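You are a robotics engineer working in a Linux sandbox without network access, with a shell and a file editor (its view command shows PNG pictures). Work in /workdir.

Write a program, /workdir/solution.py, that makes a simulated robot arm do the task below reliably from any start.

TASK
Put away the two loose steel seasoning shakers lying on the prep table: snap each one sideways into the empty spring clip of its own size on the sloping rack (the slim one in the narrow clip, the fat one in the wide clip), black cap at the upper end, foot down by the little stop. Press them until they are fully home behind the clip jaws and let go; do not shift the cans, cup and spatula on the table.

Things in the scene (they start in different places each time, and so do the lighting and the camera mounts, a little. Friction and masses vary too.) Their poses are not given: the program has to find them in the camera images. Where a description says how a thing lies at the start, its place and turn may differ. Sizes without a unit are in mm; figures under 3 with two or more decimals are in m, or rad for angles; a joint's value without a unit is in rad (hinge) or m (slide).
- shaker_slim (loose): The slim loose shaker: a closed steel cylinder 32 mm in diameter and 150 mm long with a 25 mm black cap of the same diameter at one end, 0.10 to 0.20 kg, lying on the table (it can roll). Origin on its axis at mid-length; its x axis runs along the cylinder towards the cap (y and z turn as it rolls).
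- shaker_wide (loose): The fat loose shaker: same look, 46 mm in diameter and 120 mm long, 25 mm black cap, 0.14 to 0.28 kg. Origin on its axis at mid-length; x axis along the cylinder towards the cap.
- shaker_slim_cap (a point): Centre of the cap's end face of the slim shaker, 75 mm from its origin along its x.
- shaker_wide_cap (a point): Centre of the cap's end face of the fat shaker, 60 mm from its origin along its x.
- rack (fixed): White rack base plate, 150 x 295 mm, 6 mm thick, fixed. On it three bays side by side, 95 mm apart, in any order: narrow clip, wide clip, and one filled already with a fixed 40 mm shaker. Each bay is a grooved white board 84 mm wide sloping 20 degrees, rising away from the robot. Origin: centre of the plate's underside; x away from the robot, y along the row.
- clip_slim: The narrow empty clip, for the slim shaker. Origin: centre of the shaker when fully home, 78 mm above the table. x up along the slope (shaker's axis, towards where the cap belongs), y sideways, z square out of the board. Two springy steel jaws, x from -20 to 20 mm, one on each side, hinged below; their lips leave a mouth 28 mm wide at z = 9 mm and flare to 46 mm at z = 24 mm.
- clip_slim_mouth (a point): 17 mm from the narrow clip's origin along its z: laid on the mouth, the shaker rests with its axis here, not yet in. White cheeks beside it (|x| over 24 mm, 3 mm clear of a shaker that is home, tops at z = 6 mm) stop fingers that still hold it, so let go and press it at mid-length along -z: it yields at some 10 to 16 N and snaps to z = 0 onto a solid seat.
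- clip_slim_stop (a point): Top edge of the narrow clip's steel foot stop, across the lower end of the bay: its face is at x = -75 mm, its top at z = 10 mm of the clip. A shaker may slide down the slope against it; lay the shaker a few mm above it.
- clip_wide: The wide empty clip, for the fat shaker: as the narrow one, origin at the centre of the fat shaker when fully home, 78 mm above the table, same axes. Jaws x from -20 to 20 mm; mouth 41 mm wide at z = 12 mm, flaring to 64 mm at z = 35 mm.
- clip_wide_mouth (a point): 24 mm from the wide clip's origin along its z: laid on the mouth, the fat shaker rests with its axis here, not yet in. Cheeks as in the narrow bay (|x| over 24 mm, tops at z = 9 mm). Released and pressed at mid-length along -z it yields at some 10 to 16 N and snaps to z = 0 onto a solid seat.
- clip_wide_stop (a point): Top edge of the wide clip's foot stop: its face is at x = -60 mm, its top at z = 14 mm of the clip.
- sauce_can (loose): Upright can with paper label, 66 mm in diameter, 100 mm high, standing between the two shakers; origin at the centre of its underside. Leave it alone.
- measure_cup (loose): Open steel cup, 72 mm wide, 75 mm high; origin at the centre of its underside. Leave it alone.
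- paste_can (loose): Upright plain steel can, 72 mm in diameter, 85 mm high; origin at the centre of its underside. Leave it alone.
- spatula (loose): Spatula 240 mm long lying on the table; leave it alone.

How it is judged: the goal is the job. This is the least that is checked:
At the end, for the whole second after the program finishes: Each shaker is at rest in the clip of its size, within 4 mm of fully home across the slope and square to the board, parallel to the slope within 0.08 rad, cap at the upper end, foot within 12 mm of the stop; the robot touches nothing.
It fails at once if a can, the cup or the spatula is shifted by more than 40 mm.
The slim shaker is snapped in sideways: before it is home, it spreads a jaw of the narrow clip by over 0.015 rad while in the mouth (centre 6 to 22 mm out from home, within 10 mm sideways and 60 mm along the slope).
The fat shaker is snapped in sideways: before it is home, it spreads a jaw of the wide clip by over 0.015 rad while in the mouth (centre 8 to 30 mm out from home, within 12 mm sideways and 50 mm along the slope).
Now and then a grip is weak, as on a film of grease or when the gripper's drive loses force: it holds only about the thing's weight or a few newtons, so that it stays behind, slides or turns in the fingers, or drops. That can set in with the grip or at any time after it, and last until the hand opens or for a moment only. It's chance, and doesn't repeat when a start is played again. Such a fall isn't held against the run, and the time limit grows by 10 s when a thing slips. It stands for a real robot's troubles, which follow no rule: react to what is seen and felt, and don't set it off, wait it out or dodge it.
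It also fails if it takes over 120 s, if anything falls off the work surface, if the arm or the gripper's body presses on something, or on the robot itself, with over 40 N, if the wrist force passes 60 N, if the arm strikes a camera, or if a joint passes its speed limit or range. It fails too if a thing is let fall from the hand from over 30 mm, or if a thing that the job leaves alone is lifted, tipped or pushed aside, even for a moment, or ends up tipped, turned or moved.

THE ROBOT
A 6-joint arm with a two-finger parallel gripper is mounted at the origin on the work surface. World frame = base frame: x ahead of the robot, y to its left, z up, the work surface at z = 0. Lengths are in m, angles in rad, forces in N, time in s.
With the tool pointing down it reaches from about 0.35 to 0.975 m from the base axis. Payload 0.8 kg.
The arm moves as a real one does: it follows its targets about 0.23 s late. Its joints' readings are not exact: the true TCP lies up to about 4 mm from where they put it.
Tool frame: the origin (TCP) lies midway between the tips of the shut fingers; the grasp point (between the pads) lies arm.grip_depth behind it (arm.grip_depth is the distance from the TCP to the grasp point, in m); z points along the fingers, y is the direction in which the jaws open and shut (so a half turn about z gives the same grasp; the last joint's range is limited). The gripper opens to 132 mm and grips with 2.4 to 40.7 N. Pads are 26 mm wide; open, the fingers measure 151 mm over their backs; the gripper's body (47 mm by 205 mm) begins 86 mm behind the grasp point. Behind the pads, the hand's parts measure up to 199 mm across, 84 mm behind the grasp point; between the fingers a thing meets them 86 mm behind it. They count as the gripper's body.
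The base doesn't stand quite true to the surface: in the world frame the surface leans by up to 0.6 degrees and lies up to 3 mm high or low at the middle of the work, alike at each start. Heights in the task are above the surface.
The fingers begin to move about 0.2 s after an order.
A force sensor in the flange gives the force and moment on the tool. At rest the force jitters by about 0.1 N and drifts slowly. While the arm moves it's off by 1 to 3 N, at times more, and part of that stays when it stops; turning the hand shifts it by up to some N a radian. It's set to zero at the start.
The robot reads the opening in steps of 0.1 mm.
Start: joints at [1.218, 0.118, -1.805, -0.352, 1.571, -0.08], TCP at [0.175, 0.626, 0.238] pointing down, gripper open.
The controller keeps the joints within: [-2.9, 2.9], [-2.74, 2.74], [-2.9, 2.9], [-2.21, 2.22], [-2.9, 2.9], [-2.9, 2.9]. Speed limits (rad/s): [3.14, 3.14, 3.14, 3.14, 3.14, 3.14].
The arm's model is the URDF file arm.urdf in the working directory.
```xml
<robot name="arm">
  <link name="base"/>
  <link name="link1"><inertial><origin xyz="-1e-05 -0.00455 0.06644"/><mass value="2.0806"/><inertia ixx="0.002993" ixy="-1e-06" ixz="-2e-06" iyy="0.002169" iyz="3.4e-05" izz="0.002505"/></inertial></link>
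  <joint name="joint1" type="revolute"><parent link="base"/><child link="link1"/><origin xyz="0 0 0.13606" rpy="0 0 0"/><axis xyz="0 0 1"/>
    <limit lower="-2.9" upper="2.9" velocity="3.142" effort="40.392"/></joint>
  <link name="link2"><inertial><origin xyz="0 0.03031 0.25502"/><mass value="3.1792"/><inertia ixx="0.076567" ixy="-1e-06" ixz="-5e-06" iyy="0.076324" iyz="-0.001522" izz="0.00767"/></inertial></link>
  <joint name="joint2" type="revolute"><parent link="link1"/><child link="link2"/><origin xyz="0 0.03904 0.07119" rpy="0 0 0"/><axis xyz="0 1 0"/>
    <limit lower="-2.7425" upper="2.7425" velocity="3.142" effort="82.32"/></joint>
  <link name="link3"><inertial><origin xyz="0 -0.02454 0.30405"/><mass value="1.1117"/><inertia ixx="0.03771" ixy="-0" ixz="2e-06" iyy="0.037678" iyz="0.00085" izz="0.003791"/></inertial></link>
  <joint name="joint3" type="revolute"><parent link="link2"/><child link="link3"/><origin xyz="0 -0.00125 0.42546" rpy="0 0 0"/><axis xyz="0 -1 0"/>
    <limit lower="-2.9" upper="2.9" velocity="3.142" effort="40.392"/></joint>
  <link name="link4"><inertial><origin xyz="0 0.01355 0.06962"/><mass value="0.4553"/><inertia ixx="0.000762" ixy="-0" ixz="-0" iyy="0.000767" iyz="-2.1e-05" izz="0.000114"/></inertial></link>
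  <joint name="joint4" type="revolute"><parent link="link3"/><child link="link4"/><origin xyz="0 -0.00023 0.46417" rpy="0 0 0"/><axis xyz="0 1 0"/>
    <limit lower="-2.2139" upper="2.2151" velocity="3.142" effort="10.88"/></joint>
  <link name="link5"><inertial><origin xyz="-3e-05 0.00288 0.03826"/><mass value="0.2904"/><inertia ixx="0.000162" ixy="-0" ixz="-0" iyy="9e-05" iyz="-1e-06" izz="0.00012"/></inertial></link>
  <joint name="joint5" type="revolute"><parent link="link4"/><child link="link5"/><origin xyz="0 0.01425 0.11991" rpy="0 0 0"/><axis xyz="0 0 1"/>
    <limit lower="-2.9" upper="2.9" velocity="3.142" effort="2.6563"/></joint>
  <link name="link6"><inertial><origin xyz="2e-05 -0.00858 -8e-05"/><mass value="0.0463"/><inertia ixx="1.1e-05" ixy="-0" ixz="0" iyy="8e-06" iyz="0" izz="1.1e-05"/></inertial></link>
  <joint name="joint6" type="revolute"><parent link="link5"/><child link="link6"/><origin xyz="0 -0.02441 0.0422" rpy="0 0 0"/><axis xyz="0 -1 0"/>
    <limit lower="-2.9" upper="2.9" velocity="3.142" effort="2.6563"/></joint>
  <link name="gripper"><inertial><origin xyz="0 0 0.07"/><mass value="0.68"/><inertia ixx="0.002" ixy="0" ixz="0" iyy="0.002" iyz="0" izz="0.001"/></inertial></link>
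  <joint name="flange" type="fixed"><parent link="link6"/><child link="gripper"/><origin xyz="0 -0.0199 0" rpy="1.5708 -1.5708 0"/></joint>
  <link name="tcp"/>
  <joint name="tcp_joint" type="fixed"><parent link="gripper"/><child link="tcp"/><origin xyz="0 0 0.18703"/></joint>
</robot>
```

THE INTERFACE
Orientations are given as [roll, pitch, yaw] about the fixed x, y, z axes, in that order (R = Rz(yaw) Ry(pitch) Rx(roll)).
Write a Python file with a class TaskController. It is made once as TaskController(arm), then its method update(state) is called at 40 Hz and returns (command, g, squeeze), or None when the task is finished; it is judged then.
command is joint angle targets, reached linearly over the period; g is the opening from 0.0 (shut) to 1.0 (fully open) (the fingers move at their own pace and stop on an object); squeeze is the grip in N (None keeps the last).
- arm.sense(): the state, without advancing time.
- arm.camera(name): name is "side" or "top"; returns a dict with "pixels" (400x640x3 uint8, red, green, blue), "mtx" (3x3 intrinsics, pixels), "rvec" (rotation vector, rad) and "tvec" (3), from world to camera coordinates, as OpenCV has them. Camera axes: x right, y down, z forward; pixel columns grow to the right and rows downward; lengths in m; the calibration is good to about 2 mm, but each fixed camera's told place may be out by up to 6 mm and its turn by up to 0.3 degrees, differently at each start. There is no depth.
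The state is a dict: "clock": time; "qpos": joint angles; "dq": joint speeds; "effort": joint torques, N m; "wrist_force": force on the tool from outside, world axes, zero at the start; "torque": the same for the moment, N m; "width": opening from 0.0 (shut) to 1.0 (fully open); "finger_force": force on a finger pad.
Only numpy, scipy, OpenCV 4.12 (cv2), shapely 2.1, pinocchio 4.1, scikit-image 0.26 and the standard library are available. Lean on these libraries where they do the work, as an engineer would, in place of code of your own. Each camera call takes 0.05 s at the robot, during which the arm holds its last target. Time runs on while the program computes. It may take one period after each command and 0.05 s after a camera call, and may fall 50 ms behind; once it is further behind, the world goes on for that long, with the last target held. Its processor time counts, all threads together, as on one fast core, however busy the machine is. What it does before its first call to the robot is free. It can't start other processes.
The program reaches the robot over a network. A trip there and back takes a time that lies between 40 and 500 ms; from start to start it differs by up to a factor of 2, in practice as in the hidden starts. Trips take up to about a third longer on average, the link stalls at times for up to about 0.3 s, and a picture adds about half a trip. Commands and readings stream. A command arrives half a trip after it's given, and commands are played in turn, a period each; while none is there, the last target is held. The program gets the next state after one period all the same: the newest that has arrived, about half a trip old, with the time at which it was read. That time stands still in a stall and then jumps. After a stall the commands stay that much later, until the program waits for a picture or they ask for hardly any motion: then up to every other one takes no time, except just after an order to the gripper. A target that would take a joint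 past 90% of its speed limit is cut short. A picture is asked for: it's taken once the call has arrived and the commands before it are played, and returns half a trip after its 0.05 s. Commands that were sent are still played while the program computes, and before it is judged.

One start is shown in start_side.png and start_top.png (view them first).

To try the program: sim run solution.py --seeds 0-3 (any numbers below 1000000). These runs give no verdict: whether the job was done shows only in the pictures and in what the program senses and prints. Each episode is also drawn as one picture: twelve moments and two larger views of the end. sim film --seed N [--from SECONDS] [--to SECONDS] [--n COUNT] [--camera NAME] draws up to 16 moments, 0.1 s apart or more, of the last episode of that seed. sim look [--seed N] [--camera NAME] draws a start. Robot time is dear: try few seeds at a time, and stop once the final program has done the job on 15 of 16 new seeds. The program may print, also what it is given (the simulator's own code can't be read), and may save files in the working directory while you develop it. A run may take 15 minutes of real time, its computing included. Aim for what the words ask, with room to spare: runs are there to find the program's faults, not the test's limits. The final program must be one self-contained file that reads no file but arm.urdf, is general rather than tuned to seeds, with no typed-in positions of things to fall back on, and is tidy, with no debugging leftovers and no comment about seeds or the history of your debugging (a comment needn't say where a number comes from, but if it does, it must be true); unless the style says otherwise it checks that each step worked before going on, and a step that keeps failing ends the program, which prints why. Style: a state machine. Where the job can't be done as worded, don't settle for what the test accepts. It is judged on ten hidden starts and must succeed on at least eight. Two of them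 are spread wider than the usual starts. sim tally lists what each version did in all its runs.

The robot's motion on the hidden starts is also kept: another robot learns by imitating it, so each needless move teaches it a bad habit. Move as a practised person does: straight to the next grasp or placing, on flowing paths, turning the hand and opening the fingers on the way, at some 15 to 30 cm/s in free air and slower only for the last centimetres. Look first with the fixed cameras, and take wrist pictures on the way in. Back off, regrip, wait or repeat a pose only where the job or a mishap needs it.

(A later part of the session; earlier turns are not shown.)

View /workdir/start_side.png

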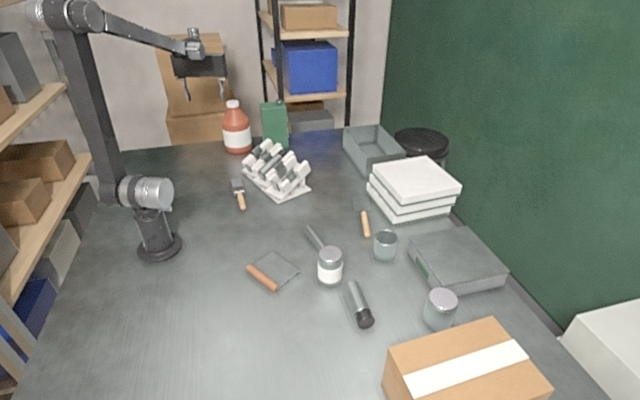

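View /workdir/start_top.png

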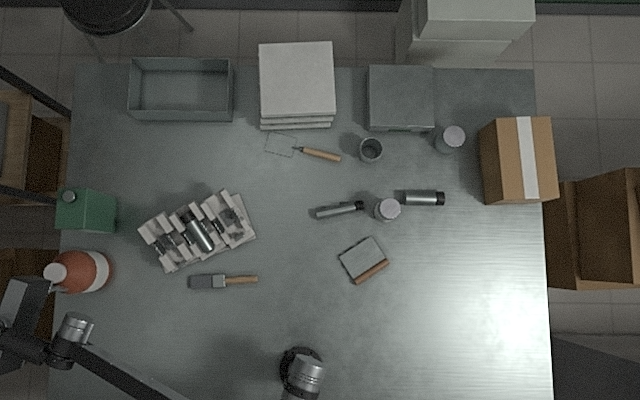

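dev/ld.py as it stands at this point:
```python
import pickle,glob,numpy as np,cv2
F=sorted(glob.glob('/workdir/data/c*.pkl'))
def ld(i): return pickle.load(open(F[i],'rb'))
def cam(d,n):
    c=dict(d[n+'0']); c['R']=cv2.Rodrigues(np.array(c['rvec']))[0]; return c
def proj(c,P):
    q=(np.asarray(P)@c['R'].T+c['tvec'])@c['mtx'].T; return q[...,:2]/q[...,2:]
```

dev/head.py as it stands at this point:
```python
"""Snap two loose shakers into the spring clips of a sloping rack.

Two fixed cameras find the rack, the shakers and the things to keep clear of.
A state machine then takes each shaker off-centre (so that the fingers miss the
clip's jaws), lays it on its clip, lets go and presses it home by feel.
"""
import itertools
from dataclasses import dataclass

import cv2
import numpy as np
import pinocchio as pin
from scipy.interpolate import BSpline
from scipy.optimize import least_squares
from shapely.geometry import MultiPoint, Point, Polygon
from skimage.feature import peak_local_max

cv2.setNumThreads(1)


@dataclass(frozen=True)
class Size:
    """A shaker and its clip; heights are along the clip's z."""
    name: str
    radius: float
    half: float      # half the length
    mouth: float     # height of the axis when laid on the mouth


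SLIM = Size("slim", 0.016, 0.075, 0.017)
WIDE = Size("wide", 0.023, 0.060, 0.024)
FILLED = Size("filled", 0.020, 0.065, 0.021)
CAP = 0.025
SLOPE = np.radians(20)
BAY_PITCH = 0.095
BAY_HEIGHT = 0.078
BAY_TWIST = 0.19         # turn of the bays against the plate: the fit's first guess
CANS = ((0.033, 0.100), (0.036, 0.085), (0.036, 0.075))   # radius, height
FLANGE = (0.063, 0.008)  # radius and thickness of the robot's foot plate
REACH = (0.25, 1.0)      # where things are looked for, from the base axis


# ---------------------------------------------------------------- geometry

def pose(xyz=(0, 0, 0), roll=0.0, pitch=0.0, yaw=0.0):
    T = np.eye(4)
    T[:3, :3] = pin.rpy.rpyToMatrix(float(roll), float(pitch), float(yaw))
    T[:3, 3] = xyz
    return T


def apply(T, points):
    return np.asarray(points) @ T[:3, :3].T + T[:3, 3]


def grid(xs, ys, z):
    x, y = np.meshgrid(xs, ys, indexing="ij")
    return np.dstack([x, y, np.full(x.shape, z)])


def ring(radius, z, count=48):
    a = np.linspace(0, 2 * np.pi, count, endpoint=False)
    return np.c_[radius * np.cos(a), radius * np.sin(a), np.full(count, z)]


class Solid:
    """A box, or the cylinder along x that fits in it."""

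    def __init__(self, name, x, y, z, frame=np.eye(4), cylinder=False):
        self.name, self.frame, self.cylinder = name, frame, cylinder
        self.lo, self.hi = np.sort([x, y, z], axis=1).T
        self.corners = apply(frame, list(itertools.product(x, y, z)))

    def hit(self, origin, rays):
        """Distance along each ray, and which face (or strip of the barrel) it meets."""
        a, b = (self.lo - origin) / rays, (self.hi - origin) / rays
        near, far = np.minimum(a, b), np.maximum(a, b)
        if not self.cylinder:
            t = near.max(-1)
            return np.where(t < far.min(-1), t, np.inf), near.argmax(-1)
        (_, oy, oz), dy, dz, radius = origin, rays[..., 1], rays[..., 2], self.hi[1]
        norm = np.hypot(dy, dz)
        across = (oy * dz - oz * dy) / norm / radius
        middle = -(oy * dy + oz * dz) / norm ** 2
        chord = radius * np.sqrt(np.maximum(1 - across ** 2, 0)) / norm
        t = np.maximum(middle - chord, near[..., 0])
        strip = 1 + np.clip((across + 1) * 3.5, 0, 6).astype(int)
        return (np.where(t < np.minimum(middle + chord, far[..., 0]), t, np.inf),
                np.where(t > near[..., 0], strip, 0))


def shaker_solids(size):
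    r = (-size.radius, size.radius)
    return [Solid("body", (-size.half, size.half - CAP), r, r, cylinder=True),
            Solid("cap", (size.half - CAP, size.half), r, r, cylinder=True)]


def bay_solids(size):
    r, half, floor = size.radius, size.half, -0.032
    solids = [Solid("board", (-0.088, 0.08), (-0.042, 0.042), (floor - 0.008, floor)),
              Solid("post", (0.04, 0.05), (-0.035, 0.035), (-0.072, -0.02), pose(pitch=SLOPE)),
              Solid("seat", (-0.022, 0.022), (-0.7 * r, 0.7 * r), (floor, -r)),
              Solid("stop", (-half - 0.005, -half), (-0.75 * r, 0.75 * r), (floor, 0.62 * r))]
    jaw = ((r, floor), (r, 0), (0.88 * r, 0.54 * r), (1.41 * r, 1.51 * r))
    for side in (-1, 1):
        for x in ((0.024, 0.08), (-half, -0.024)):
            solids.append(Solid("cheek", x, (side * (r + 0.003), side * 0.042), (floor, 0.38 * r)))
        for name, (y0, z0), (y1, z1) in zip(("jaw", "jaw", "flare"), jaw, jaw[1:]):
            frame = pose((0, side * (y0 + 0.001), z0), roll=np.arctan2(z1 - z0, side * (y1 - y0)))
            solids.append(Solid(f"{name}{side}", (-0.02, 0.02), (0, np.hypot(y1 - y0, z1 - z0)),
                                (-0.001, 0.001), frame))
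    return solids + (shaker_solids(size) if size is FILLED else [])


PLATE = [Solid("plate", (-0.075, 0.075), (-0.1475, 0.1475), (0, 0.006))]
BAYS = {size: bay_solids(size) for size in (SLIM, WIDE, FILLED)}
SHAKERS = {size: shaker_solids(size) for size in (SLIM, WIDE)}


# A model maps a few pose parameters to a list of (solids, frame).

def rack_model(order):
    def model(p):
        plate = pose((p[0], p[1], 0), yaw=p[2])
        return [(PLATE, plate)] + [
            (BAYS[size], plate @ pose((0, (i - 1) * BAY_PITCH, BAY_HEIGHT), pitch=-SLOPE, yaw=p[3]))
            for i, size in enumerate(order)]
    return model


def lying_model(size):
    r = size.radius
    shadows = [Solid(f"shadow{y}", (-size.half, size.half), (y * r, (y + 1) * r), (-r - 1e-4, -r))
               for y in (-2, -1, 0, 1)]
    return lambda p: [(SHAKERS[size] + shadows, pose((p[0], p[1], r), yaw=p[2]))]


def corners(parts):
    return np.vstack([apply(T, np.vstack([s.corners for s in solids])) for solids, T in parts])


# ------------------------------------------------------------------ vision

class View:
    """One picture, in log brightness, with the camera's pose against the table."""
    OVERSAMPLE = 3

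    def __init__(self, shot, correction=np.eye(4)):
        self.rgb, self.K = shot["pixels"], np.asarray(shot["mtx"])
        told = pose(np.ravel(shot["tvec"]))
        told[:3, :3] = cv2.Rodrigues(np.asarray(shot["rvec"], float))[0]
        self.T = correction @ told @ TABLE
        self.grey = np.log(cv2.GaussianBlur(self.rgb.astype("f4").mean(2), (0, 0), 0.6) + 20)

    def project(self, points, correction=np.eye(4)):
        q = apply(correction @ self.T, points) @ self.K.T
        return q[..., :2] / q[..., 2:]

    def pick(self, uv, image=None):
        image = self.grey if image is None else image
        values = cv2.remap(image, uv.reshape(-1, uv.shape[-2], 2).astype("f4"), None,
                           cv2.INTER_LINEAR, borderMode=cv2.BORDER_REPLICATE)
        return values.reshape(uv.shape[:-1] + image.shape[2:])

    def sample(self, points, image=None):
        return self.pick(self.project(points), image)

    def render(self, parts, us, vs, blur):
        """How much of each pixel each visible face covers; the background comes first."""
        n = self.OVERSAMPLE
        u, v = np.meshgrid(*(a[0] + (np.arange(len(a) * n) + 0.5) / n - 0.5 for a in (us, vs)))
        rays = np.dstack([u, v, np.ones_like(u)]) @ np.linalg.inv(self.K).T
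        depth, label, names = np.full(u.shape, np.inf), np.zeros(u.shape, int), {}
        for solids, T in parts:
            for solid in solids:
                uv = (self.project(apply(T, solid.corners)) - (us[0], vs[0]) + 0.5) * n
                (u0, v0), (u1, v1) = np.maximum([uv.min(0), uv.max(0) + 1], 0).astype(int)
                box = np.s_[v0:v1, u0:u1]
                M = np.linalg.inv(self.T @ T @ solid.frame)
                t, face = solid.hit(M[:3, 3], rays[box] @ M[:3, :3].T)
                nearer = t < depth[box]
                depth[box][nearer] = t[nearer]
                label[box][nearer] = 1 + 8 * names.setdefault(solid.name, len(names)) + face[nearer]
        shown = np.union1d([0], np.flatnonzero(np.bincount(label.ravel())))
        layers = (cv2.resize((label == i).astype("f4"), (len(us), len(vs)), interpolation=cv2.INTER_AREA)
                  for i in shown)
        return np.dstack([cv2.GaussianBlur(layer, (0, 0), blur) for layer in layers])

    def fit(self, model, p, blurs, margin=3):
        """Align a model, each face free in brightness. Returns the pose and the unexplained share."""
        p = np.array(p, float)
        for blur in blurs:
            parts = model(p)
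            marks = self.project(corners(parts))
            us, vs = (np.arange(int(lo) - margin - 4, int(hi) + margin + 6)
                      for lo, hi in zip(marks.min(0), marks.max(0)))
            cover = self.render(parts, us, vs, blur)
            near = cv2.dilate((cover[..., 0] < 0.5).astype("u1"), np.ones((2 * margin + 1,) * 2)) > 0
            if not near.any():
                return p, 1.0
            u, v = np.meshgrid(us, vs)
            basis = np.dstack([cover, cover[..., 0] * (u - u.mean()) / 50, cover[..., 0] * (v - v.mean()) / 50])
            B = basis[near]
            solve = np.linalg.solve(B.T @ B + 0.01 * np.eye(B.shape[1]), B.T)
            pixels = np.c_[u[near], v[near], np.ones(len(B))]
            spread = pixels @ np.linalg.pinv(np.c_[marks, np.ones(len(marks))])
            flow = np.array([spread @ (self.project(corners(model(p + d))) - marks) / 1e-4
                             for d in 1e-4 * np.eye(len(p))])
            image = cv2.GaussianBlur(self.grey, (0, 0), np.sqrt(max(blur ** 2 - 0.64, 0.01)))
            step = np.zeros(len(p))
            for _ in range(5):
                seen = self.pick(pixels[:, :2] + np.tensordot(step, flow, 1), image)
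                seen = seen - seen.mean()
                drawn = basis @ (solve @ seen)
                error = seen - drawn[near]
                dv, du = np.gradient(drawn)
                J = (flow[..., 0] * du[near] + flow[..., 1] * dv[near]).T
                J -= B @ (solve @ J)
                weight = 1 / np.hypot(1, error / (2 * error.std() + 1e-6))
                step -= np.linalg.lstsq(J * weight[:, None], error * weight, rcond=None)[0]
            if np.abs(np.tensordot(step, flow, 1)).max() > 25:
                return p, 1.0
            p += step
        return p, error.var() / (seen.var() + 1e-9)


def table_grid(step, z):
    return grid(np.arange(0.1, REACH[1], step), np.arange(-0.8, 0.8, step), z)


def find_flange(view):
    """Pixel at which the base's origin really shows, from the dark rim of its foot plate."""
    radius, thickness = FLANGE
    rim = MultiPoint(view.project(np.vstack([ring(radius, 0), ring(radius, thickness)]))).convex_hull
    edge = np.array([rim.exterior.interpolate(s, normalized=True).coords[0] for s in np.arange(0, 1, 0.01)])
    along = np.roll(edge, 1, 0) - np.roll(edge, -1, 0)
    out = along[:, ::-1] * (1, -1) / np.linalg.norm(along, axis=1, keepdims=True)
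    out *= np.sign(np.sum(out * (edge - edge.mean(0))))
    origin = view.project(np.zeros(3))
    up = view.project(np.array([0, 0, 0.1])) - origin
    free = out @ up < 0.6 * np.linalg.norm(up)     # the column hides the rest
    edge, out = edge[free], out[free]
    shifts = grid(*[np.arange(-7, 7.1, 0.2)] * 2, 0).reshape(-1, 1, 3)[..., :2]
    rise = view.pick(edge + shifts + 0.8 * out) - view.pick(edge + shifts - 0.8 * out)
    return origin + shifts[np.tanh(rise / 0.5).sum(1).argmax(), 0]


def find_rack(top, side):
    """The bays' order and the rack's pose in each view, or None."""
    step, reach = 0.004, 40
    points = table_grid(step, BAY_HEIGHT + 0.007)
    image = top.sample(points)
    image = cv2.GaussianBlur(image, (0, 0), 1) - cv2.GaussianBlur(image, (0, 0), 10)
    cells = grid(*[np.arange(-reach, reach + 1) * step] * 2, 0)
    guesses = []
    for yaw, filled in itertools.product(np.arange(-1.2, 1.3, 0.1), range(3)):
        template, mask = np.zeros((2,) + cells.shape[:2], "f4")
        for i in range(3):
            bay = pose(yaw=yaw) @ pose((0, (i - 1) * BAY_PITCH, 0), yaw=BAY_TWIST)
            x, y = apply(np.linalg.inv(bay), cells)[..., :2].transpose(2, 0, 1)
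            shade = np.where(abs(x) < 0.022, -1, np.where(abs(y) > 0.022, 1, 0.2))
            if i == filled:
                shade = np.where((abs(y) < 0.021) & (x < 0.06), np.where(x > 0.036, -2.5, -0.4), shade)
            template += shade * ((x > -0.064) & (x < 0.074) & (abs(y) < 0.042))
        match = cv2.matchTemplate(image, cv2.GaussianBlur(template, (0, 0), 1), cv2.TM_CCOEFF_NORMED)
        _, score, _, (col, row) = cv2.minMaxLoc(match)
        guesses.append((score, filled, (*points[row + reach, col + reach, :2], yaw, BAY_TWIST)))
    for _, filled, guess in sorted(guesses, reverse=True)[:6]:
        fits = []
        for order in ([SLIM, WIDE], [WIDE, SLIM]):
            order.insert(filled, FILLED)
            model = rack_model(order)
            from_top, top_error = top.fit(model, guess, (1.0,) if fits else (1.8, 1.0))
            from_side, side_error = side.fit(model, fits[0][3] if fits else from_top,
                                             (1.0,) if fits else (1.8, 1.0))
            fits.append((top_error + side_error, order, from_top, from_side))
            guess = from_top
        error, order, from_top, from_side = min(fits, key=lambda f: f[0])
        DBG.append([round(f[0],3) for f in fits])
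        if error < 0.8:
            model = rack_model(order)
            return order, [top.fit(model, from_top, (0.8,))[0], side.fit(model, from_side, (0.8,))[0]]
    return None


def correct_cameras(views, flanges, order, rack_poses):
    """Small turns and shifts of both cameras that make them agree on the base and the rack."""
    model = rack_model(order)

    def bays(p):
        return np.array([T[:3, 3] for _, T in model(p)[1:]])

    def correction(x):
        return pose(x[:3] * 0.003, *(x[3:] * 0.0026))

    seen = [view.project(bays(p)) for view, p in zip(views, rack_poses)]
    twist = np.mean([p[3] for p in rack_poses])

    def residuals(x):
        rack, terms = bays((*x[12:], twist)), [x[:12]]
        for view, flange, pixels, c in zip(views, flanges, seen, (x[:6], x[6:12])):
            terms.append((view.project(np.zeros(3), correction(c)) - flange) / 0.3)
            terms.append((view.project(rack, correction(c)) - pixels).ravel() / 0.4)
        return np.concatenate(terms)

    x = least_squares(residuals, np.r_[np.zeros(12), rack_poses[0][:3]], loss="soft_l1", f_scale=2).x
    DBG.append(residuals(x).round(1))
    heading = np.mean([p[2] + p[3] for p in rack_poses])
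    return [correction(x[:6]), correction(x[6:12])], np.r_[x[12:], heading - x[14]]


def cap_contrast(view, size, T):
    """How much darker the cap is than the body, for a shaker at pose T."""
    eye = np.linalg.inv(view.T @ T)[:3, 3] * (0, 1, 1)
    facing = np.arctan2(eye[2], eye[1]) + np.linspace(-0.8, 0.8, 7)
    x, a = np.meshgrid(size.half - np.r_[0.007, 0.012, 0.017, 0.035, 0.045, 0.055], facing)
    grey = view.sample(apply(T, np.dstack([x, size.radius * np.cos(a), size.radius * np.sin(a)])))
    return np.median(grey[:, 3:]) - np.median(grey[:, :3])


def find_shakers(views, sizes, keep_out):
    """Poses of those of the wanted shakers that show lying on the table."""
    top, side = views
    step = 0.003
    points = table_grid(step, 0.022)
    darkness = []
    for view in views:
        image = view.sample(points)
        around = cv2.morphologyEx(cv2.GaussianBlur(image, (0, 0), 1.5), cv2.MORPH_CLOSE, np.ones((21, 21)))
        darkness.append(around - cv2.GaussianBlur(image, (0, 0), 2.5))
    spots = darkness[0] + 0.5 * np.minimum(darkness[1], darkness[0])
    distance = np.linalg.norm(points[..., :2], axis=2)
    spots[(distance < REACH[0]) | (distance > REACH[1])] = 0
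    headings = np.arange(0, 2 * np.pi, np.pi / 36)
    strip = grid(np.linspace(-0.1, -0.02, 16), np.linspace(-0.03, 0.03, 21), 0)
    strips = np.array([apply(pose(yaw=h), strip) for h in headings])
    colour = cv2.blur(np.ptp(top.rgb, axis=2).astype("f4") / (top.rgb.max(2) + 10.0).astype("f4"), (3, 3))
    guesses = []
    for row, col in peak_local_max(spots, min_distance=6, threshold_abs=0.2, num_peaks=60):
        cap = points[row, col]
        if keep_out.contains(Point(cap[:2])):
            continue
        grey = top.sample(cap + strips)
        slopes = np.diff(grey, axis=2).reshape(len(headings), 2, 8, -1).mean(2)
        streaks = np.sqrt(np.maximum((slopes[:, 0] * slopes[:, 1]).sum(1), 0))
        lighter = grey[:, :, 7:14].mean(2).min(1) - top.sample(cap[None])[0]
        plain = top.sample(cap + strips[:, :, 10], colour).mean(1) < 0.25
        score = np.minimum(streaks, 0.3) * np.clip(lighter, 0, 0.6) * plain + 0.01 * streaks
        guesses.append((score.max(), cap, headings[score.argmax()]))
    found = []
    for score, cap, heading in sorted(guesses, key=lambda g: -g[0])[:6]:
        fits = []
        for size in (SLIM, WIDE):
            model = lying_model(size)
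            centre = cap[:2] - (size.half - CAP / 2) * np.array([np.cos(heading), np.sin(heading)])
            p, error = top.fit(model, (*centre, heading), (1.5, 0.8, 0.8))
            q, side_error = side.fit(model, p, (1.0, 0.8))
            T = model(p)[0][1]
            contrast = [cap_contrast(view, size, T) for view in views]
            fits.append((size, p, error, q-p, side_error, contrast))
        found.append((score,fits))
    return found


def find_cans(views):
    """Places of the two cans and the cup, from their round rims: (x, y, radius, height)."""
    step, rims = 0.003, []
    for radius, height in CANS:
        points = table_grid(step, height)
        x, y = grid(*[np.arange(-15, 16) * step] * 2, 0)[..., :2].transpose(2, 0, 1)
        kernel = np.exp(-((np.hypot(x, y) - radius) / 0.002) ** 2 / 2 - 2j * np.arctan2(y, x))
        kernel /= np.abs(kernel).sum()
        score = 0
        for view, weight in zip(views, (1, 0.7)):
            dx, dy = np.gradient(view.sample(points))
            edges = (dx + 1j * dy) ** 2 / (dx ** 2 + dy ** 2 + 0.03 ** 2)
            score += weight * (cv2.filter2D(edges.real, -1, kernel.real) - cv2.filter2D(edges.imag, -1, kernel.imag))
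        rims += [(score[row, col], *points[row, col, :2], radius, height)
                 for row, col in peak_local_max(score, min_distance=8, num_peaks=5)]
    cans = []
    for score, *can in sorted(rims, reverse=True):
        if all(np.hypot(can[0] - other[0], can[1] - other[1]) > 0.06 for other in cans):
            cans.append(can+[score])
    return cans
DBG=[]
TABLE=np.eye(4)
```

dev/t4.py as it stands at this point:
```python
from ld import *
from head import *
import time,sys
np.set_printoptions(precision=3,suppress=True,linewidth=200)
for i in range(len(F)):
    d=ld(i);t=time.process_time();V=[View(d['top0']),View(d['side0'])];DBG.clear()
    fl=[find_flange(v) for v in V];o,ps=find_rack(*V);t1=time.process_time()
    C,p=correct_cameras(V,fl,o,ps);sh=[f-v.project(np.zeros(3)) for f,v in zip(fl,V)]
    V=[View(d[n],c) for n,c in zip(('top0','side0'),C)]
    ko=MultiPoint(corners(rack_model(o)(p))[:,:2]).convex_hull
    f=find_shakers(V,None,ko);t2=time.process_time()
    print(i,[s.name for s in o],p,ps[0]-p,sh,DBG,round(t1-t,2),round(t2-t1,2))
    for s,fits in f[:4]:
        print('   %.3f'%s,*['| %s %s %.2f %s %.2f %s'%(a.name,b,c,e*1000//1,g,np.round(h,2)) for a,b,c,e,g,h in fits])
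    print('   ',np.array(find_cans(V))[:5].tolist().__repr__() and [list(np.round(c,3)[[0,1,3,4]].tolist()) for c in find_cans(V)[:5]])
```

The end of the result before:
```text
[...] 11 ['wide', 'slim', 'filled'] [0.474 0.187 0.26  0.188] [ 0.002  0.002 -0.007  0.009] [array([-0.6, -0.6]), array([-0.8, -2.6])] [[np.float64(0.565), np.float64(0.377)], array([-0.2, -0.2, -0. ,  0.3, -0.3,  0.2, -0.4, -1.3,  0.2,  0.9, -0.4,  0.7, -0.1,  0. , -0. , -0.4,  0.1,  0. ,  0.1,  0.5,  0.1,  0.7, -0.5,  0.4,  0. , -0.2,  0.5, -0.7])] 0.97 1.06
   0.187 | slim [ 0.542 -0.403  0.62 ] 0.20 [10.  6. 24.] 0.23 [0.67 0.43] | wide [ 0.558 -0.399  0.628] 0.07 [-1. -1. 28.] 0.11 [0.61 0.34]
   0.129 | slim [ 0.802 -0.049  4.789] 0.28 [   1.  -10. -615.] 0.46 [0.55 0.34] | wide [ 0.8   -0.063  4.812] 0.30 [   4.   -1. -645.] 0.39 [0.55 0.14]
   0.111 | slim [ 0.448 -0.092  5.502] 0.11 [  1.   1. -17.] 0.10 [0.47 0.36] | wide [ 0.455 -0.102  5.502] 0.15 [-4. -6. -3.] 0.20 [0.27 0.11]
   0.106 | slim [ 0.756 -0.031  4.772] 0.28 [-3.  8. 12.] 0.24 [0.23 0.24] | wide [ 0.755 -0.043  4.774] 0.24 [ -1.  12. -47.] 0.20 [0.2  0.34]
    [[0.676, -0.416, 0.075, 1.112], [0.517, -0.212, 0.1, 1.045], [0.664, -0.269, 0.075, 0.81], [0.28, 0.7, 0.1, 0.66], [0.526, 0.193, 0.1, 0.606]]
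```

```bash
cd /workdir/dev; python - <<'E'
s=open('head.py').read()
a=s.index('def find_shakers'); b=s.index('def find_cans')
s=s[:a]+'''def cap_guesses(views, keep_out):
    """Small dark spots with a straight, plain body beside them: (place, heading), best first."""
    top, side = views
    points = table_grid(0.003, 0.022)
    darkness = []
    for view in views:
        image = cv2.GaussianBlur(cv2.erode(view.sample(points), np.ones((2, 2))), (0, 0), 2)
        around = np.array([np.roll(image, shift, (0, 1)) for shift in ring(11, 0, 12)[:, :2].round().astype(int)])
        darkness.append(np.partition(around, 2, axis=0)[2] - image)
    spots = darkness[0] + 0.5 * np.clip(darkness[1], 0, np.maximum(darkness[0], 0))
    distance = np.linalg.norm(points[..., :2], axis=2)
    spots[(distance < REACH[0]) | (distance > REACH[1])] = 0
    headings = np.arange(0, 2 * np.pi, np.pi / 36)
    strip = grid(np.linspace(-0.1, -0.02, 16), np.linspace(-0.03, 0.03, 21), 0)
    strips = np.array([apply(pose(yaw=h), strip) for h in headings])
    colour = cv2.blur(np.ptp(top.rgb, axis=2) / (top.rgb.max(2) + 10.0), (3, 3)).astype("f4")
    guesses = []
    for row, col in peak_local_max(spots, min_distance=6, threshold_abs=0.12, num_peaks=40):
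        cap = points[row, col]
        if keep_out.contains(Point(cap[:2])):
            continue
        grey = top.sample(cap + strips)
        slopes = np.diff(grey, axis=2).reshape(len(headings), 2, 8, -1).mean(2)
        streaks = np.sqrt(np.maximum((slopes[:, 0] * slopes[:, 1]).sum(1), 0))
        plain = top.sample(cap + strips[:, :, 10], colour).mean(1) < 0.25
        best = np.argmax(streaks * plain)
        tint = top.sample(cap + ring(0.035, 0), colour).mean()
        score = min(spots[row, col], 0.6) * min(streaks[best], 0.2) * plain[best] * (tint < 0.25)
        if score > 0.008:
            guesses.append((score, cap, headings[best]))
    return sorted(guesses, key=lambda g: -g[0])


def align_cap(view, size, cap, heading):
    """Shaker pose that puts a cap of this size on the darkest patch near the guess."""
    step, frame = 0.0015, pose((*cap[:2], size.radius), yaw=heading)
    patch = cv2.erode(view.sample(apply(frame, grid(*[np.arange(-32, 33) * step] * 2, 0))), np.ones((3, 3)))
    x, y = grid(*[np.arange(-22, 23) * step] * 2, 0)[..., :2].transpose(2, 0, 1)
    inside = (abs(x) < CAP / 2 + step) & (abs(y) < size.radius + step)
    match = cv2.matchTemplate(patch, inside.astype("f4"), cv2.TM_CCOEFF)
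    col, row = cv2.minMaxLoc(match)[2]
    centre = apply(frame, ((row - 10) * step + CAP / 2 - size.half, (col - 10) * step, 0))
    return (*centre[:2], heading)


def find_shakers(views, sizes, keep_out):
    top, side = views
    found = []
    for score, cap, heading in cap_guesses(views, keep_out)[:5]:
        fits = []
        for size in (SLIM, WIDE):
            model = lying_model(size)
            p, error = top.fit(model, align_cap(top, size, cap, heading), (1.2, 0.8, 0.8))
            q, side_error = side.fit(model, p, (1.0, 0.8))
            T = model(p)[0][1]
            contrast = [cap_contrast(view, size, T) for view in views]
            fits.append((size, p, error, q-p, side_error, contrast))
        found.append((score,fits))
    return found


'''+s[b:]
open('head.py','w').write(s)
s=open('t4.py').read()
s=s.replace("print(i,[s.name for s in o],p,ps[0]-p,sh,DBG,","print(i,").replace("    print('   ',np.array(find","    0 and print('   ',np.array(find")
open('t4.py','w').write(s)
E
export OMP_NUM_THREADS=1 OPENBLAS_NUM_THREADS=1; python t4.py
```

```text
0 0.7 0.65
   0.120 | slim [ 0.391 -0.39   4.398] 0.21 [1. 3. 7.] 0.16 [0.7  0.82] | wide [ 0.391 -0.402  4.384] 0.07 [ 1. -3.  1.] 0.07 [0.63 0.57]
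   0.120 | slim [0.46  0.064 4.581] 0.09 [-2. -8.  2.] 0.09 [0.62 0.55] | wide [0.456 0.049 4.577] 0.11 [  1. -19.  13.] 0.19 [0.45 0.  ]
   0.107 | slim [0.511 0.65  1.349] 0.32 [  13.   -4. -358.] 0.40 [-0.42 -0.13] | wide [0.514 0.661 1.35 ] 0.31 [   9.  -15. -207.] 0.44 [-0.36  0.07]
   0.103 | slim [0.096 0.701 5.894] 0.53 [-11.  39. 348.] 0.04 [ 0.72 -0.01] | wide [0.101 0.692 5.963] 0.39 [ -5.  19. 302.] 0.05 [ 0.04 -0.03]
1 0.74 0.66
   0.120 | slim [ 0.554 -0.365  4.81 ] 0.07 [-3. -4.  3.] 0.05 [0.6  0.57] | wide [ 0.55  -0.375  4.794] 0.09 [-2. -6. 25.] 0.20 [0.43 0.04]
   0.119 | slim [ 0.451 -0.115  1.044] 0.23 [ 8. 14. 58.] 0.25 [0.69 0.23] | wide [ 0.459 -0.102  1.035] 0.08 [-1. -4. 33.] 0.11 [0.64 0.5 ]
   0.086 | slim [ 0.45  -0.114  1.043] 0.23 [10. 13. 59.] 0.25 [0.57 0.2 ] | wide [ 0.456 -0.101  1.055] 0.08 [ 2. -5. 11.] 0.11 [0.58 0.62]
   0.083 | slim [0.104 0.704 5.992] 0.65 [-35.  14. 195.] 0.06 [0.43 0.03] | wide [0.111 0.694 5.965] 0.45 [ -7.   2. 279.] 0.05 [ 0.28 -0.03]
2 0.63 0.67
   0.120 | slim [ 0.506 -0.359  3.848] 0.06 [-1. -3. 25.] 0.07 [0.57 0.42] | wide [ 0.49  -0.361  3.849] 0.07 [  1. -20.  19.] 0.12 [0.42 0.02]
   0.115 | slim [ 0.431 -0.041  5.393] 0.19 [  1.  10. -35.] 0.29 [0.64 0.6 ] | wide [ 0.438 -0.052  5.379] 0.06 [  4.   3. -33.] 0.22 [0.57 0.48]
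   0.093 | slim [ 0.735 -0.305  4.69 ] 0.33 [-29.  10. 319.] 0.61 [0.17 0.51] | wide [ 0.712 -0.313  4.731] 0.44 [-2. -6. 86.] 0.55 [ 0.29 -0.  ]
   0.066 | slim [0.179 0.795 6.051] 0.54 [-14. -34. 240.] 0.13 [-0.11 -0.59] | wide [0.201 0.759 6.168] 0.19 [-21. -29.   9.] 0.19 [-0.14 -0.25]
3 0.7 0.63
   0.120 | slim [ 0.459 -0.385  4.194] 0.09 [3. 2. 5.] 0.05 [0.52 0.38] | wide [ 0.452 -0.393  4.19 ] 0.13 [-2. -3. 16.] 0.21 [0.28 0.58]
   0.120 | slim [ 0.591 -0.139  2.067] 0.21 [ -3.  13. -47.] 0.24 [0.6  0.33] | wide [ 0.584 -0.124  2.081] 0.08 [  0.   3. -75.] 0.09 [0.64 0.47]
   0.120 | slim [0.569 0.713 3.117] 0.36 [39. 13. 30.] 0.10 [0.01 0.15] | wide [0.555 0.719 3.117] 0.29 [ 32.  22. -29.] 0.17 [-0.12  0.12]
   0.097 | slim [0.181 0.784 6.   ] 0.36 [ -10.   13. -229.] 0.14 [ 0.12 -0.48] | wide [0.193 0.752 6.228] 0.35 [-13. -25.  65.] 0.27 [ 0.1  -0.47]
4 0.6 0.58
   0.120 | slim [ 0.543 -0.086  0.233] 0.06 [ -2.   5. -29.] 0.05 [0.69 0.74] | wide [ 0.557 -0.09   0.233] 0.13 [-10. -10. -38.] 0.16 [0.16 0.08]
   0.120 | slim [0.571 0.715 3.136] 0.40 [26.  7.  8.] 0.20 [-0.1   0.49] | wide [0.556 0.72  3.143] 0.29 [24.  3. 56.] 0.24 [-0.11  0.43]
   0.111 | slim [ 0.558 -0.387  2.505] 0.22 [  -6.   -1. -142.] 0.20 [0.63 0.69] | wide [ 0.546 -0.375  2.512] 0.14 [  1.   1. -25.] 0.08 [0.56 0.68]
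   0.100 | slim [ 0.225 -0.232  1.782] 0.15 [10. -2.  4.] 0.19 [-0.27 -0.33] | wide [ 0.233 -0.237  1.786] 0.15 [  8. -15.   6.] 0.20 [-0.01 -0.38]
5 0.62 0.56
   0.120 | slim [0.481 0.008 0.322] 0.04 [  1.  -4. -29.] 0.07 [0.52 0.79] | wide [0.495 0.003 0.322] 0.11 [ -12.  -19. -148.] 0.13 [0.14 0.57]
   0.120 | slim [0.506 0.845 4.481] 0.32 [ -13.  -63. -143.] 0.43 [-0.04  0.02] | wide [0.479 0.81  4.46 ] 0.23 [ -23.  -72. -415.] 0.45 [ 0.02 -0.02]
   0.120 | slim [ 0.361 -0.308  1.165] 0.20 [ 10.   7. -74.] 0.25 [0.5  0.24] | wide [ 0.371 -0.295  1.149] 0.12 [ 1. -1. -8.] 0.13 [0.39 0.62]
   0.109 | slim [0.51  0.649 1.387] 0.40 [ 21.   0. -32.] 0.41 [-0.62  0.37] | wide [0.515 0.656 1.333] 0.36 [   7.  -18. -428.] 0.40 [-0.19  0.03]
6 0.68 0.93
   0.110 | slim [0.609 0.06  3.403] 0.05 [-5. -8. 12.] 0.04 [0.49 0.68] | wide [0.592 0.055 3.417] 0.06 [ -8. -28.  -5.] 0.10 [0.34 0.37]
   0.090 | slim [ 0.412 -0.316  1.472] 0.18 [ 3. 16. -1.] 0.18 [0.56 0.24] | wide [ 0.416 -0.299  1.493] 0.06 [ -1.  -3. -33.] 0.21 [0.56 0.65]
   0.056 | slim [ 0.251 -0.216  2.087] 0.08 [  1. -12.  34.] 0.20 [-0.26 -0.11] | wide [ 0.259 -0.224  2.086] 0.10 [  3. -18.  52.] 0.20 [-0.05 -0.06]
   0.053 | slim [ 0.265 -0.234  5.226] 0.11 [-1. -7. 37.] 0.23 [-0.25  0.17] | wide [ 0.259 -0.224  5.227] 0.10 [  7. -17.  54.] 0.21 [-0.   -0.02]
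7 0.63 0.57
   0.120 | slim [0.536 0.009 4.079] 0.12 [ 3. -1.  4.] 0.11 [0.63 0.52] | wide [0.523 0.003 4.078] 0.15 [13. -8. -9.] 0.17 [ 0.38 -0.  ]
   0.106 | slim [ 0.499 -0.272  3.219] 0.23 [-1.  1. 42.] 0.36 [0.62 0.54] | wide [ 0.484 -0.279  3.209] 0.10 [-4. -6. 21.] 0.11 [0.57 0.51]
   0.097 | slim [0.184 0.79  5.995] 0.26 [-15. -37.   8.] 0.24 [ 0.04 -0.23] | wide [0.2   0.782 5.988] 0.25 [-17. -51.  96.] 0.36 [ 0.01 -0.27]
   0.085 | slim [0.855 0.231 3.161] 0.39 [ 27.  41. 151.] 0.40 [0.04 0.5 ] | wide [0.853 0.226 3.159] 0.35 [15. 36. 21.] 0.21 [0.11 0.31]
8 0.78 0.87
   0.120 | slim [ 0.511 -0.27   5.247] 0.05 [  3.  -2. -18.] 0.04 [0.68 0.5 ] | wide [ 0.522 -0.274  5.246] 0.14 [ -3. -19. -16.] 0.07 [0.47 0.17]
   0.120 | slim [ 0.518 -0.056  0.964] 0.22 [11.  9. 66.] 0.23 [0.68 0.16] | wide [ 0.53  -0.048  0.966] 0.08 [ 0. -5. 45.] 0.14 [0.59 0.37]
   0.099 | slim [ 0.252 -0.194  2.271] 0.04 [  2.  -5. -17.] 0.22 [-0.31 -0.03] | wide [ 0.257 -0.204  2.271] 0.05 [  5. -12.  -6.] 0.26 [-0.   -0.07]
   0.094 | slim [ 0.262 -0.206  5.41 ] 0.14 [  3.  -5. -10.] 0.21 [-0.27  0.04] | wide [ 0.257 -0.205  5.412] 0.05 [  7. -14.  -3.] 0.25 [-0.01 -0.03]
9 0.71 0.72
   0.120 | slim [ 0.534 -0.298  3.628] 0.17 [  1.   0. -14.] 0.08 [0.42 0.31] | wide [ 0.519 -0.299  3.636] 0.16 [  5. -17. -24.] 0.09 [0.37 0.49]
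   0.120 | slim [0.578 0.003 5.222] 0.18 [  4.  12. -17.] 0.33 [0.77 0.04] | wide [ 0.579 -0.011  5.232] 0.08 [  1.  -1. -15.] 0.19 [0.67 0.35]
   0.120 | slim [0.505 0.849 4.475] 0.32 [ -8. -55. -71.] 0.38 [-0.02 -0.  ] | wide [0.479 0.813 4.46 ] 0.24 [  -2.  -18. -392.] 0.62 [ 0.01 -0.  ]
   0.115 | slim [0.504 0.632 1.247] 0.35 [  2.   3. -54.] 0.51 [ 0.4  -0.01] | wide [0.515 0.658 1.359] 0.27 [25. 28. 84.] 0.28 [-0.42  0.12]
10 0.71 0.62
   0.120 | slim [ 0.436 -0.443  2.932] 0.05 [ 0. -3.  3.] 0.08 [0.71 0.43] | wide [ 0.42  -0.437  2.947] 0.05 [  1.  -9. -24.] 0.08 [0.5  0.38]
   0.120 | slim [ 0.486 -0.086  3.61 ] 0.15 [  5.  -1. -37.] 0.16 [0.79 0.42] | wide [ 0.473 -0.094  3.575] 0.05 [  1. -11. -30.] 0.05 [0.72 0.45]
   0.076 | slim [ 0.732 -0.311  4.708] 0.24 [ -1. -17.   4.] 0.32 [ 0.07 -0.09] | wide [ 0.716 -0.318  4.691] 0.37 [ -1.   2. -75.] 0.27 [ 0.08 -0.12]
   0.072 | slim [0.296 0.601 3.389] 0.66 [-10.  20. 178.] 0.28 [0.29 0.02] | wide [0.276 0.594 3.336] 0.52 [ -2.  44. 252.] 0.15 [0.23 0.01]
11 0.7 0.81
   0.118 | slim [ 0.448 -0.092  5.502] 0.11 [  1.   1. -17.] 0.10 [0.47 0.36] | wide [ 0.46  -0.097  5.5  ] 0.14 [-2. -6.  3.] 0.25 [0.3  0.13]
   0.117 | slim [ 0.543 -0.404  0.619] 0.20 [ 9.  6. 27.] 0.24 [0.66 0.41] | wide [ 0.555 -0.395  0.611] 0.05 [ 1. -3. 37.] 0.11 [0.73 0.45]
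   0.091 | slim [0.091 0.695 5.911] 0.54 [-33.  64. 274.] 0.08 [0.84 0.04] | wide [0.106 0.693 5.942] 0.45 [-11.   4. 232.] 0.05 [ 0.57 -0.  ]
   0.075 | slim [0.512 0.845 4.489] 0.40 [21. -2. 32.] 0.14 [-0.02 -0.01] | wide [0.487 0.813 4.485] 0.28 [  -2.  -13. -372.] 0.60 [-0.17 -0.01]
```

```bash
cd /workdir/dev; python - <<'E'
s=open('head.py').read()
s=s.replace('''np.where(t > near[..., 0], strip, 0))''','''np.where((t > near[..., 0]) | (self.name == "cap"), strip, 0))''')
a=s.index('def find_shakers'); b=s.index('def find_cans')
s=s[:a]+'''def find_shakers(views, sizes, keep_out):
    """Poses of those of the wanted shakers that show lying on the table."""
    top, side = views
    found = []
    for _, cap, heading in cap_guesses(views, keep_out)[:8]:
        if any(np.hypot(*(cap[:2] - other[:2])) < 0.03 for other, _ in found):
            continue
        fits = {}
        for size in sizes:
            model = lying_model(size)
            p, error = top.fit(model, align_cap(top, size, cap, heading), (1.2, 0.8, 0.8))
            if error > 0.25 or cap_contrast(top, size, model(p)[0][1]) < 0.2:
                continue
            q, side_error = side.fit(model, p, (1.0, 0.8))
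            apart = np.hypot(*(q - p)[:2])
            cost = error + 0.5 * min(side_error, 0.3) + 4 * min(apart, 0.02)
            agree = apart < 0.008 and abs(q[2] - p[2]) < 0.1
            DBG.append((size.name,p,q-p,round(error,2),round(side_error,2),round(cost,2)))
            fits[size] = (cost, p + agree * (q - p) * (0.4, 0.2, 0.3))
        if fits:
            found.append((cap, fits))
        if sum(min(cost for cost, _ in fits.values()) < 0.2 for _, fits in found) >= len(sizes):
            break
    best_cost, best = np.inf, {}
    for choice in itertools.permutations([fits for _, fits in found] + [{}] * len(sizes), len(sizes)):
        cost = sum(fits[size][0] if size in fits else 0.35 for size, fits in zip(sizes, choice))
        if cost < best_cost:
            best_cost = cost
            best = {size: lying_model(size)(fits[size][1])[0][1] for size, fits in zip(sizes, choice) if size in fits}
    return best


'''+s[b:]
open('head.py','w').write(s)
E
cat > t4.py <<'E'
from ld import *
from head import *
import time,sys
np.set_printoptions(precision=3,suppress=True,linewidth=200)
rng=np.random.default_rng(0)
for i in range(len(F)):
    d=ld(i);t=time.process_time();V=[View(d['top0']),View(d['side0'])]
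    fl=[find_flange(v) for v in V];o,ps=find_rack(*V);t1=time.process_time()
    C,p=correct_cameras(V,fl,o,ps)
    V=[View(d[n],c) for n,c in zip(('top0','side0'),C)];DBG.clear()
    ko=MultiPoint(corners(rack_model(o)(p))[:,:2]).convex_hull
    f=find_shakers(V,(SLIM,WIDE),ko);t2=time.process_time()
    print(i,round(t1-t,2),round(t2-t1,2))
    for x in DBG: print('    ',*x)
    for s,T in f.items():
        p=np.r_[T[:2,3],np.arctan2(T[1,0],T[0,0])]
        r=[V[0].fit(lying_model(s),p+k*np.r_[T[:2,0],0],(1.2,.8,.8))[0]-p for k in (-.007,.007)]
        print('  ->',s.name,p,[round(1e3*x[:2]@T[:2,0],1) for x in r])
E
export OMP_NUM_THREADS=1 OPENBLAS_NUM_THREADS=1; python t4.py | sed 's/np.float64//g'
```

```text
0 0.69 0.71
     slim [ 0.39  -0.39   4.399] [0.001 0.001 0.008] 0.2 0.2 0.31
     wide [ 0.391 -0.402  4.384] [-0.002 -0.003 -0.021] 0.07 0.11 0.14
     slim [0.459 0.062 4.58 ] [-0.001 -0.011  0.007] 0.11 0.11 0.2
     wide [0.456 0.048 4.576] [ 0.005 -0.022  0.036] 0.12 0.14 0.27
  -> slim [ 0.459  0.062 -1.703] [(-0.1), (0.1)]
  -> wide [ 0.391 -0.402 -1.906] [(-0.8), (-0.8)]
1 0.72 0.39
     slim [ 0.554 -0.365  4.81 ] [-0.003 -0.005  0.004] 0.07 0.1 0.14
     wide [ 0.55  -0.374  4.794] [-0.001 -0.012  0.022] 0.09 0.21 0.24
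     slim [ 0.451 -0.115  1.042] [0.009 0.014 0.061] 0.23 0.25 0.42
     wide [ 0.459 -0.102  1.035] [-0.001 -0.003  0.033] 0.08 0.11 0.15
  -> slim [ 0.553 -0.366 -1.473] [(-0.7), (-0.8)]
  -> wide [ 0.459 -0.103  1.045] [(0.8), (0.8)]
2 0.59 0.39
     slim [ 0.506 -0.359  3.848] [-0.001 -0.003  0.027] 0.06 0.07 0.1
     wide [ 0.49  -0.361  3.848] [ 0.001 -0.015  0.015] 0.07 0.11 0.19
     slim [ 0.432 -0.041  5.391] [ 0.001  0.011 -0.034] 0.19 0.29 0.38
     wide [ 0.439 -0.052  5.381] [ 0.004  0.001 -0.021] 0.06 0.22 0.18
  -> slim [ 0.505 -0.36  -2.427] [(-0.6), (-0.7)]
  -> wide [ 0.44  -0.052 -0.908] [(-0.8), (-0.7)]
3 0.71 0.38
     slim [ 0.459 -0.385  4.192] [-0.001  0.003  0.012] 0.09 0.08 0.14
     wide [ 0.452 -0.393  4.189] [-0.003 -0.004  0.015] 0.13 0.13 0.22
     slim [ 0.592 -0.139  2.071] [-0.004  0.014 -0.052] 0.22 0.25 0.4
     wide [ 0.584 -0.126  2.083] [-0.     0.004 -0.068] 0.08 0.1 0.15
  -> slim [ 0.458 -0.384 -2.087] [(0.3), (0.3)]
  -> wide [ 0.584 -0.125  2.062] [(-0.7), (-0.8)]
4 0.59 0.55
     slim [ 0.543 -0.086  0.234] [-0.002  0.005 -0.03 ] 0.06 0.05 0.1
     slim [ 0.558 -0.387  2.507] [-0.006 -0.001 -0.146] 0.22 0.2 0.34
     wide [ 0.546 -0.375  2.508] [ 0.002  0.001 -0.02 ] 0.15 0.08 0.2
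  -> slim [ 0.543 -0.086  0.225] [(0.7), (0.5)]
  -> wide [ 0.547 -0.375  2.502] [(0.4), (0.4)]
5 0.61 0.36
     slim [0.481 0.008 0.323] [ 0.001 -0.003 -0.029] 0.04 0.06 0.08
     slim [ 0.361 -0.309  1.166] [ 0.013  0.005 -0.083] 0.2 0.26 0.39
     wide [ 0.37  -0.296  1.151] [ 0.002  0.001 -0.01 ] 0.12 0.13 0.19
  -> slim [0.481 0.007 0.315] [(-0.4), (-0.4)]
  -> wide [ 0.371 -0.296  1.148] [(-0.5), (-0.4)]
6 0.61 0.29
     slim [0.609 0.06  3.404] [-0.004 -0.006  0.014] 0.05 0.05 0.11
     wide [0.594 0.055 3.422] [-0.005 -0.011  0.   ] 0.07 0.12 0.18
     slim [ 0.412 -0.317  1.471] [0.004 0.017 0.001] 0.18 0.18 0.34
     wide [ 0.416 -0.3    1.494] [-0.    -0.002 -0.035] 0.06 0.2 0.17
  -> slim [ 0.608  0.059 -2.874] [(-2.0), (-1.9)]
  -> wide [ 0.416 -0.3    1.483] [(0.3), (0.3)]
7 0.63 0.59
     slim [0.536 0.009 4.079] [-0.     0.001 -0.002] 0.12 0.17 0.21
     wide [0.523 0.002 4.077] [-0.002 -0.001 -0.008] 0.15 0.31 0.31
     slim [ 0.499 -0.272  3.221] [0.001 0.002 0.043] 0.24 0.36 0.4
     wide [ 0.484 -0.279  3.211] [-0.002 -0.005  0.026] 0.1 0.12 0.18
  -> slim [ 0.536  0.009 -2.204] [(0.1), (-0.0)]
  -> wide [ 0.483 -0.28  -3.065] [(-0.7), (-0.9)]
8 0.62 0.34
     slim [ 0.511 -0.27   5.247] [ 0.003 -0.001 -0.02 ] 0.05 0.04 0.08
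     wide [ 0.522 -0.274  5.246] [-0.    -0.016 -0.01 ] 0.15 0.07 0.25
     slim [ 0.518 -0.056  0.965] [0.011 0.009 0.066] 0.22 0.23 0.39
     wide [ 0.53  -0.048  0.966] [ 0.001 -0.004  0.044] 0.08 0.14 0.16
  -> slim [ 0.512 -0.271 -1.042] [(-0.8), (-0.8)]
  -> wide [ 0.53  -0.049  0.979] [(0.6), (0.6)]
9 0.63 0.71
     slim [ 0.534 -0.298  3.628] [ 0.002  0.    -0.012] 0.17 0.08 0.22
     wide [ 0.519 -0.299  3.636] [ 0.005 -0.013 -0.042] 0.16 0.1 0.27
     slim [0.578 0.003 5.222] [ 0.003  0.017 -0.019] 0.18 0.29 0.39
     wide [ 0.579 -0.011  5.232] [ 0.001 -0.001 -0.018] 0.08 0.18 0.17
  -> slim [ 0.535 -0.298 -2.659] [(0.6), (0.5)]
  -> wide [ 0.579 -0.012 -1.057] [(-0.3), (-0.3)]
10 0.58 0.33
     slim [ 0.436 -0.443  2.93 ] [ 0.    -0.002  0.005] 0.05 0.08 0.1
     wide [ 0.421 -0.437  2.942] [ 0.    -0.008 -0.02 ] 0.06 0.08 0.13
     slim [ 0.486 -0.086  3.609] [ 0.005  0.    -0.037] 0.15 0.17 0.25
     wide [ 0.473 -0.094  3.575] [ 0.001 -0.01  -0.022] 0.05 0.06 0.12
  -> slim [ 0.436 -0.444  2.932] [(0.2), (0.1)]
  -> wide [ 0.473 -0.094 -2.708] [(0.1), (-0.0)]
11 0.75 0.52
     slim [ 0.448 -0.092  5.502] [ 0.002  0.002 -0.016] 0.11 0.1 0.17
     wide [ 0.46  -0.097  5.5  ] [-0.    -0.004  0.003] 0.14 0.22 0.27
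     slim [ 0.543 -0.404  0.618] [0.01  0.007 0.029] 0.2 0.24 0.37
     wide [ 0.555 -0.395  0.611] [ 0.002 -0.002  0.036] 0.05 0.1 0.12
  -> slim [ 0.448 -0.092 -0.786] [(0.1), (-0.0)]
  -> wide [ 0.556 -0.395  0.622] [(-0.2), (-0.3)]
```

```bash
cd /workdir/dev; cat > tail0.py <<'E'
import pickle,time
PERIOD=0.025
class Kinematics:
    def __init__(self):
        self.model = pin.buildModelFromUrdf("arm.urdf")
        self.data = self.model.createData()
        self.tcp = self.model.getFrameId("tcp")
    def forward(self, q):
        pin.framesForwardKinematics(self.model, self.data, np.asarray(q, float))
        return np.linalg.inv(TABLE) @ self.data.oMf[self.tcp].homogeneous
    def inverse(self, T, q=None):
        goal = pin.SE3(TABLE @ T)
        fresh = q is None
        q = np.array([np.arctan2(T[1, 3], T[0, 3]), 0.3, -1.9, -0.6, 1.57, 0]) if fresh else q.copy()
        for _ in range(60):
            pin.framesForwardKinematics(self.model, self.data, q)
            now = self.data.oMf[self.tcp]
            if fresh and _==0:
                R=now.rotation.T@goal.rotation; q[5]+=np.arctan2(R[1,0],R[0,0]); continue
            error = pin.log6(now.actInv(goal)).vector
            if np.abs(error).max() < 1e-6: break
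            J = pin.computeFrameJacobian(self.model, self.data, q, self.tcp)
            step = np.linalg.solve(J.T @ J + 1e-5 * np.eye(6), J.T @ error)
            q += step / max(1, np.abs(step).max() / 0.4)
        if fresh: q[5]=(q[5]+np.pi)%(2*np.pi)-np.pi
        return q
    def path(self, points, speeds):
        n=len(points); k=min(2,n-1)
        knots=np.r_[[0]*k,np.arange(n-k+1),[n-k]*k]
        curve=BSpline(knots,np.c_[points,speeds],k)(np.linspace(0,n-k,40*(n-k)+1))
        q,v=curve[:,:6],curve[:,6].copy()
        xyz=np.array([self.forward(a)[:3,3] for a in q])
        ds=np.maximum(np.linalg.norm(np.diff(xyz,axis=0),axis=1),0.16*np.abs(np.diff(q,axis=0)).max(1))+1e-7
        v[0]=v[-1]=0
        for i in range(len(ds)): v[i+1]=min(v[i+1],np.sqrt(v[i]**2+2*0.7*ds[i]))
        for i in reversed(range(len(ds))): v[i]=min(v[i],np.sqrt(v[i+1]**2+2*0.7*ds[i]))
        t=np.r_[0,np.cumsum(2*ds/(v[1:]+v[:-1]))]
        ticks=np.arange(PERIOD,t[-1]+PERIOD,PERIOD)
        return np.array([np.interp(ticks,t,c) for c in q.T]).T
class TaskController:
    def __init__(s,arm):
        s.arm=arm;s.k=Kinematics();s.st=arm.sense();s.q=np.array(s.st['qpos']);s.g=1.;s.sq=40.;s.log=[];s.tag='';s.pics=[];s.info={};s.gen=s.run()
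    def update(s,st):
        s.st=st
        try: next(s.gen)
        except StopIteration:
            pickle.dump((s.log,s.pics,s.info),open('data/l%d.pkl'%time.time_ns(),'wb'));return None
        s.log.append((s.tag,s.q.copy(),s.g,st));return s.q,s.g,s.sq
    def go(s,tag,pts,v):
        s.tag=tag
        for q in s.k.path([s.q]+pts,[v[0]]+v): s.q=q;yield
    def wait(s,tag,t):
        s.tag=tag
        for _ in range(int(t*40)): yield
    def snap(s):
        d=[s.arm.camera(n) for n in('top','side')];s.pics.append((s.tag,s.st,d));return d
    def run(s):
        d=s.snap();V=[View(x) for x in d]
        fl=[find_flange(v) for v in V];o,ps=find_rack(*V);C,p=correct_cameras(V,fl,o,ps)
        V=[View(x,c) for x,c in zip(d,C)];parts=rack_model(o)(p)
        f=find_shakers(V,(SLIM,WIDE),MultiPoint(corners(parts)[:,:2]).convex_hull)
        s.info=dict(C=C,clips={z.name:parts[1+o.index(z)][1] for z in f},f={z.name:f[z] for z in f})
        for z,T in f.items():
            clip=parts[1+o.index(z)][1];dep=.009 if z is SLIM else .011
            opts=[]
            for turn in (0,np.pi):
                H=pose((.042,0,-dep),np.pi,0,turn);a=s.k.inverse(T@H);b=s.k.inverse(clip@pose((0,0,z.mouth))@H);opts.append((abs(a[5])+abs(b[5]),turn,a,b,H))
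            _,turn,a,b,H=min(opts,key=lambda x:max(abs(x[2][5]),abs(x[3][5])));print(z.name,a,b)
            up=lambda h:s.k.inverse(pose((0,0,h))@T@H,a)
            at=lambda x,h:s.k.inverse(clip@pose((x,0,h))@H,b)
            s.g=(2*z.radius+.036)/.132
            pre=[s.k.inverse(s.k.forward(s.q)@pose((0,0,-.1)),s.q)] if z is WIDE else []
            yield from s.go('reach',pre+[up(.19),up(.03),a],[.3]*len(pre)+[.3,.15,.04])
            yield from s.wait('settle',1)
            s.g=0;yield from s.wait('grip',1.5)
            yield from s.go('carry',[up(.03),up(.18),at(.006,z.mouth+.11),at(.006,z.mouth+.04),at(.006,z.mouth+.012)],[.15,.3,.3,.15,.05])
            yield from s.wait('hover',1);s.snap()
            s.tag='lay';f0=s.st['wrist_force']
            for q in s.k.path([s.q,at(.006,z.mouth-.006)],[.01,.01]):
                if (s.st['wrist_force']-f0)@clip[:3,2]>3: break
                s.q=q;yield
            yield from s.wait('laid',.7)
            s.g=(2*z.radius+.016)/.132;yield from s.wait('open',1)
            top=z.mouth+z.radius+dep
            yield from s.go('rise',[at(.006,top+.012)],[.1]);s.g=0
            yield from s.go('shift',[at(-.040,top+.012)],[.1]);yield from s.wait('shut',1);s.snap()
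            s.tag='press';f0=s.st['wrist_force']
            for q in s.k.path([s.q,at(-.04,top-z.mouth-.006)],[.012,.012]):
                if (s.st['wrist_force']-f0)@clip[:3,2]>22: break
                s.q=q;yield
            yield from s.wait('pressed',.7)
        yield from s.go('leave',[s.k.inverse(s.k.forward(s.q)@pose((0,0,-.1)),s.q)],[.2]);yield from s.wait('end',.6);s.snap()
E
cat head.py tail0.py > exp.py; cd ..; sim run dev/exp.py --seeds 2 --film; ls pics data
```

```text
seed 2: ran (49.9 s, 1.11 s of it while the program computed)
  peaks (forces smoothed over 0.04 s; joint_speed as a share of its limit): {'wrist_N': 35.43, 'joint_speed': 0.56}
  printed:
    slim [-0.21797932  0.34330699 -2.14837355 -0.92088582  1.570793   -0.44292081] [ 0.46159877  0.29176112 -2.14274463 -1.21267795  1.56237988  0.02311283]
    wide [-0.68194229  0.38790273 -2.06291476 -0.88002133  1.57079266 -0.04225857] [ 0.29459801  0.23564023 -2.20233068 -1.21298297  1.61935872  3.00767   ]
seed 2 drawn, picture: /workdir/pics/film_13_2.png
1 run
data:
c1799213621487800490.pkl
c1799213635130556578.pkl
c1799213635985373379.pkl
c1799213636106732991.pkl
c1799213636304768959.pkl
c1799213639972403086.pkl
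c1799213640483476446.pkl
c1799213640896894693.pkl
c1799213640973117433.pkl
c1799213644533198974.pkl
c1799213645103767619.pkl
c1799213645480424371.pkl
l1799214415582112520.pkl

pics:
a.png
all_side.png
all_top.png
b.png
film_13_2.png
look_1.png
```

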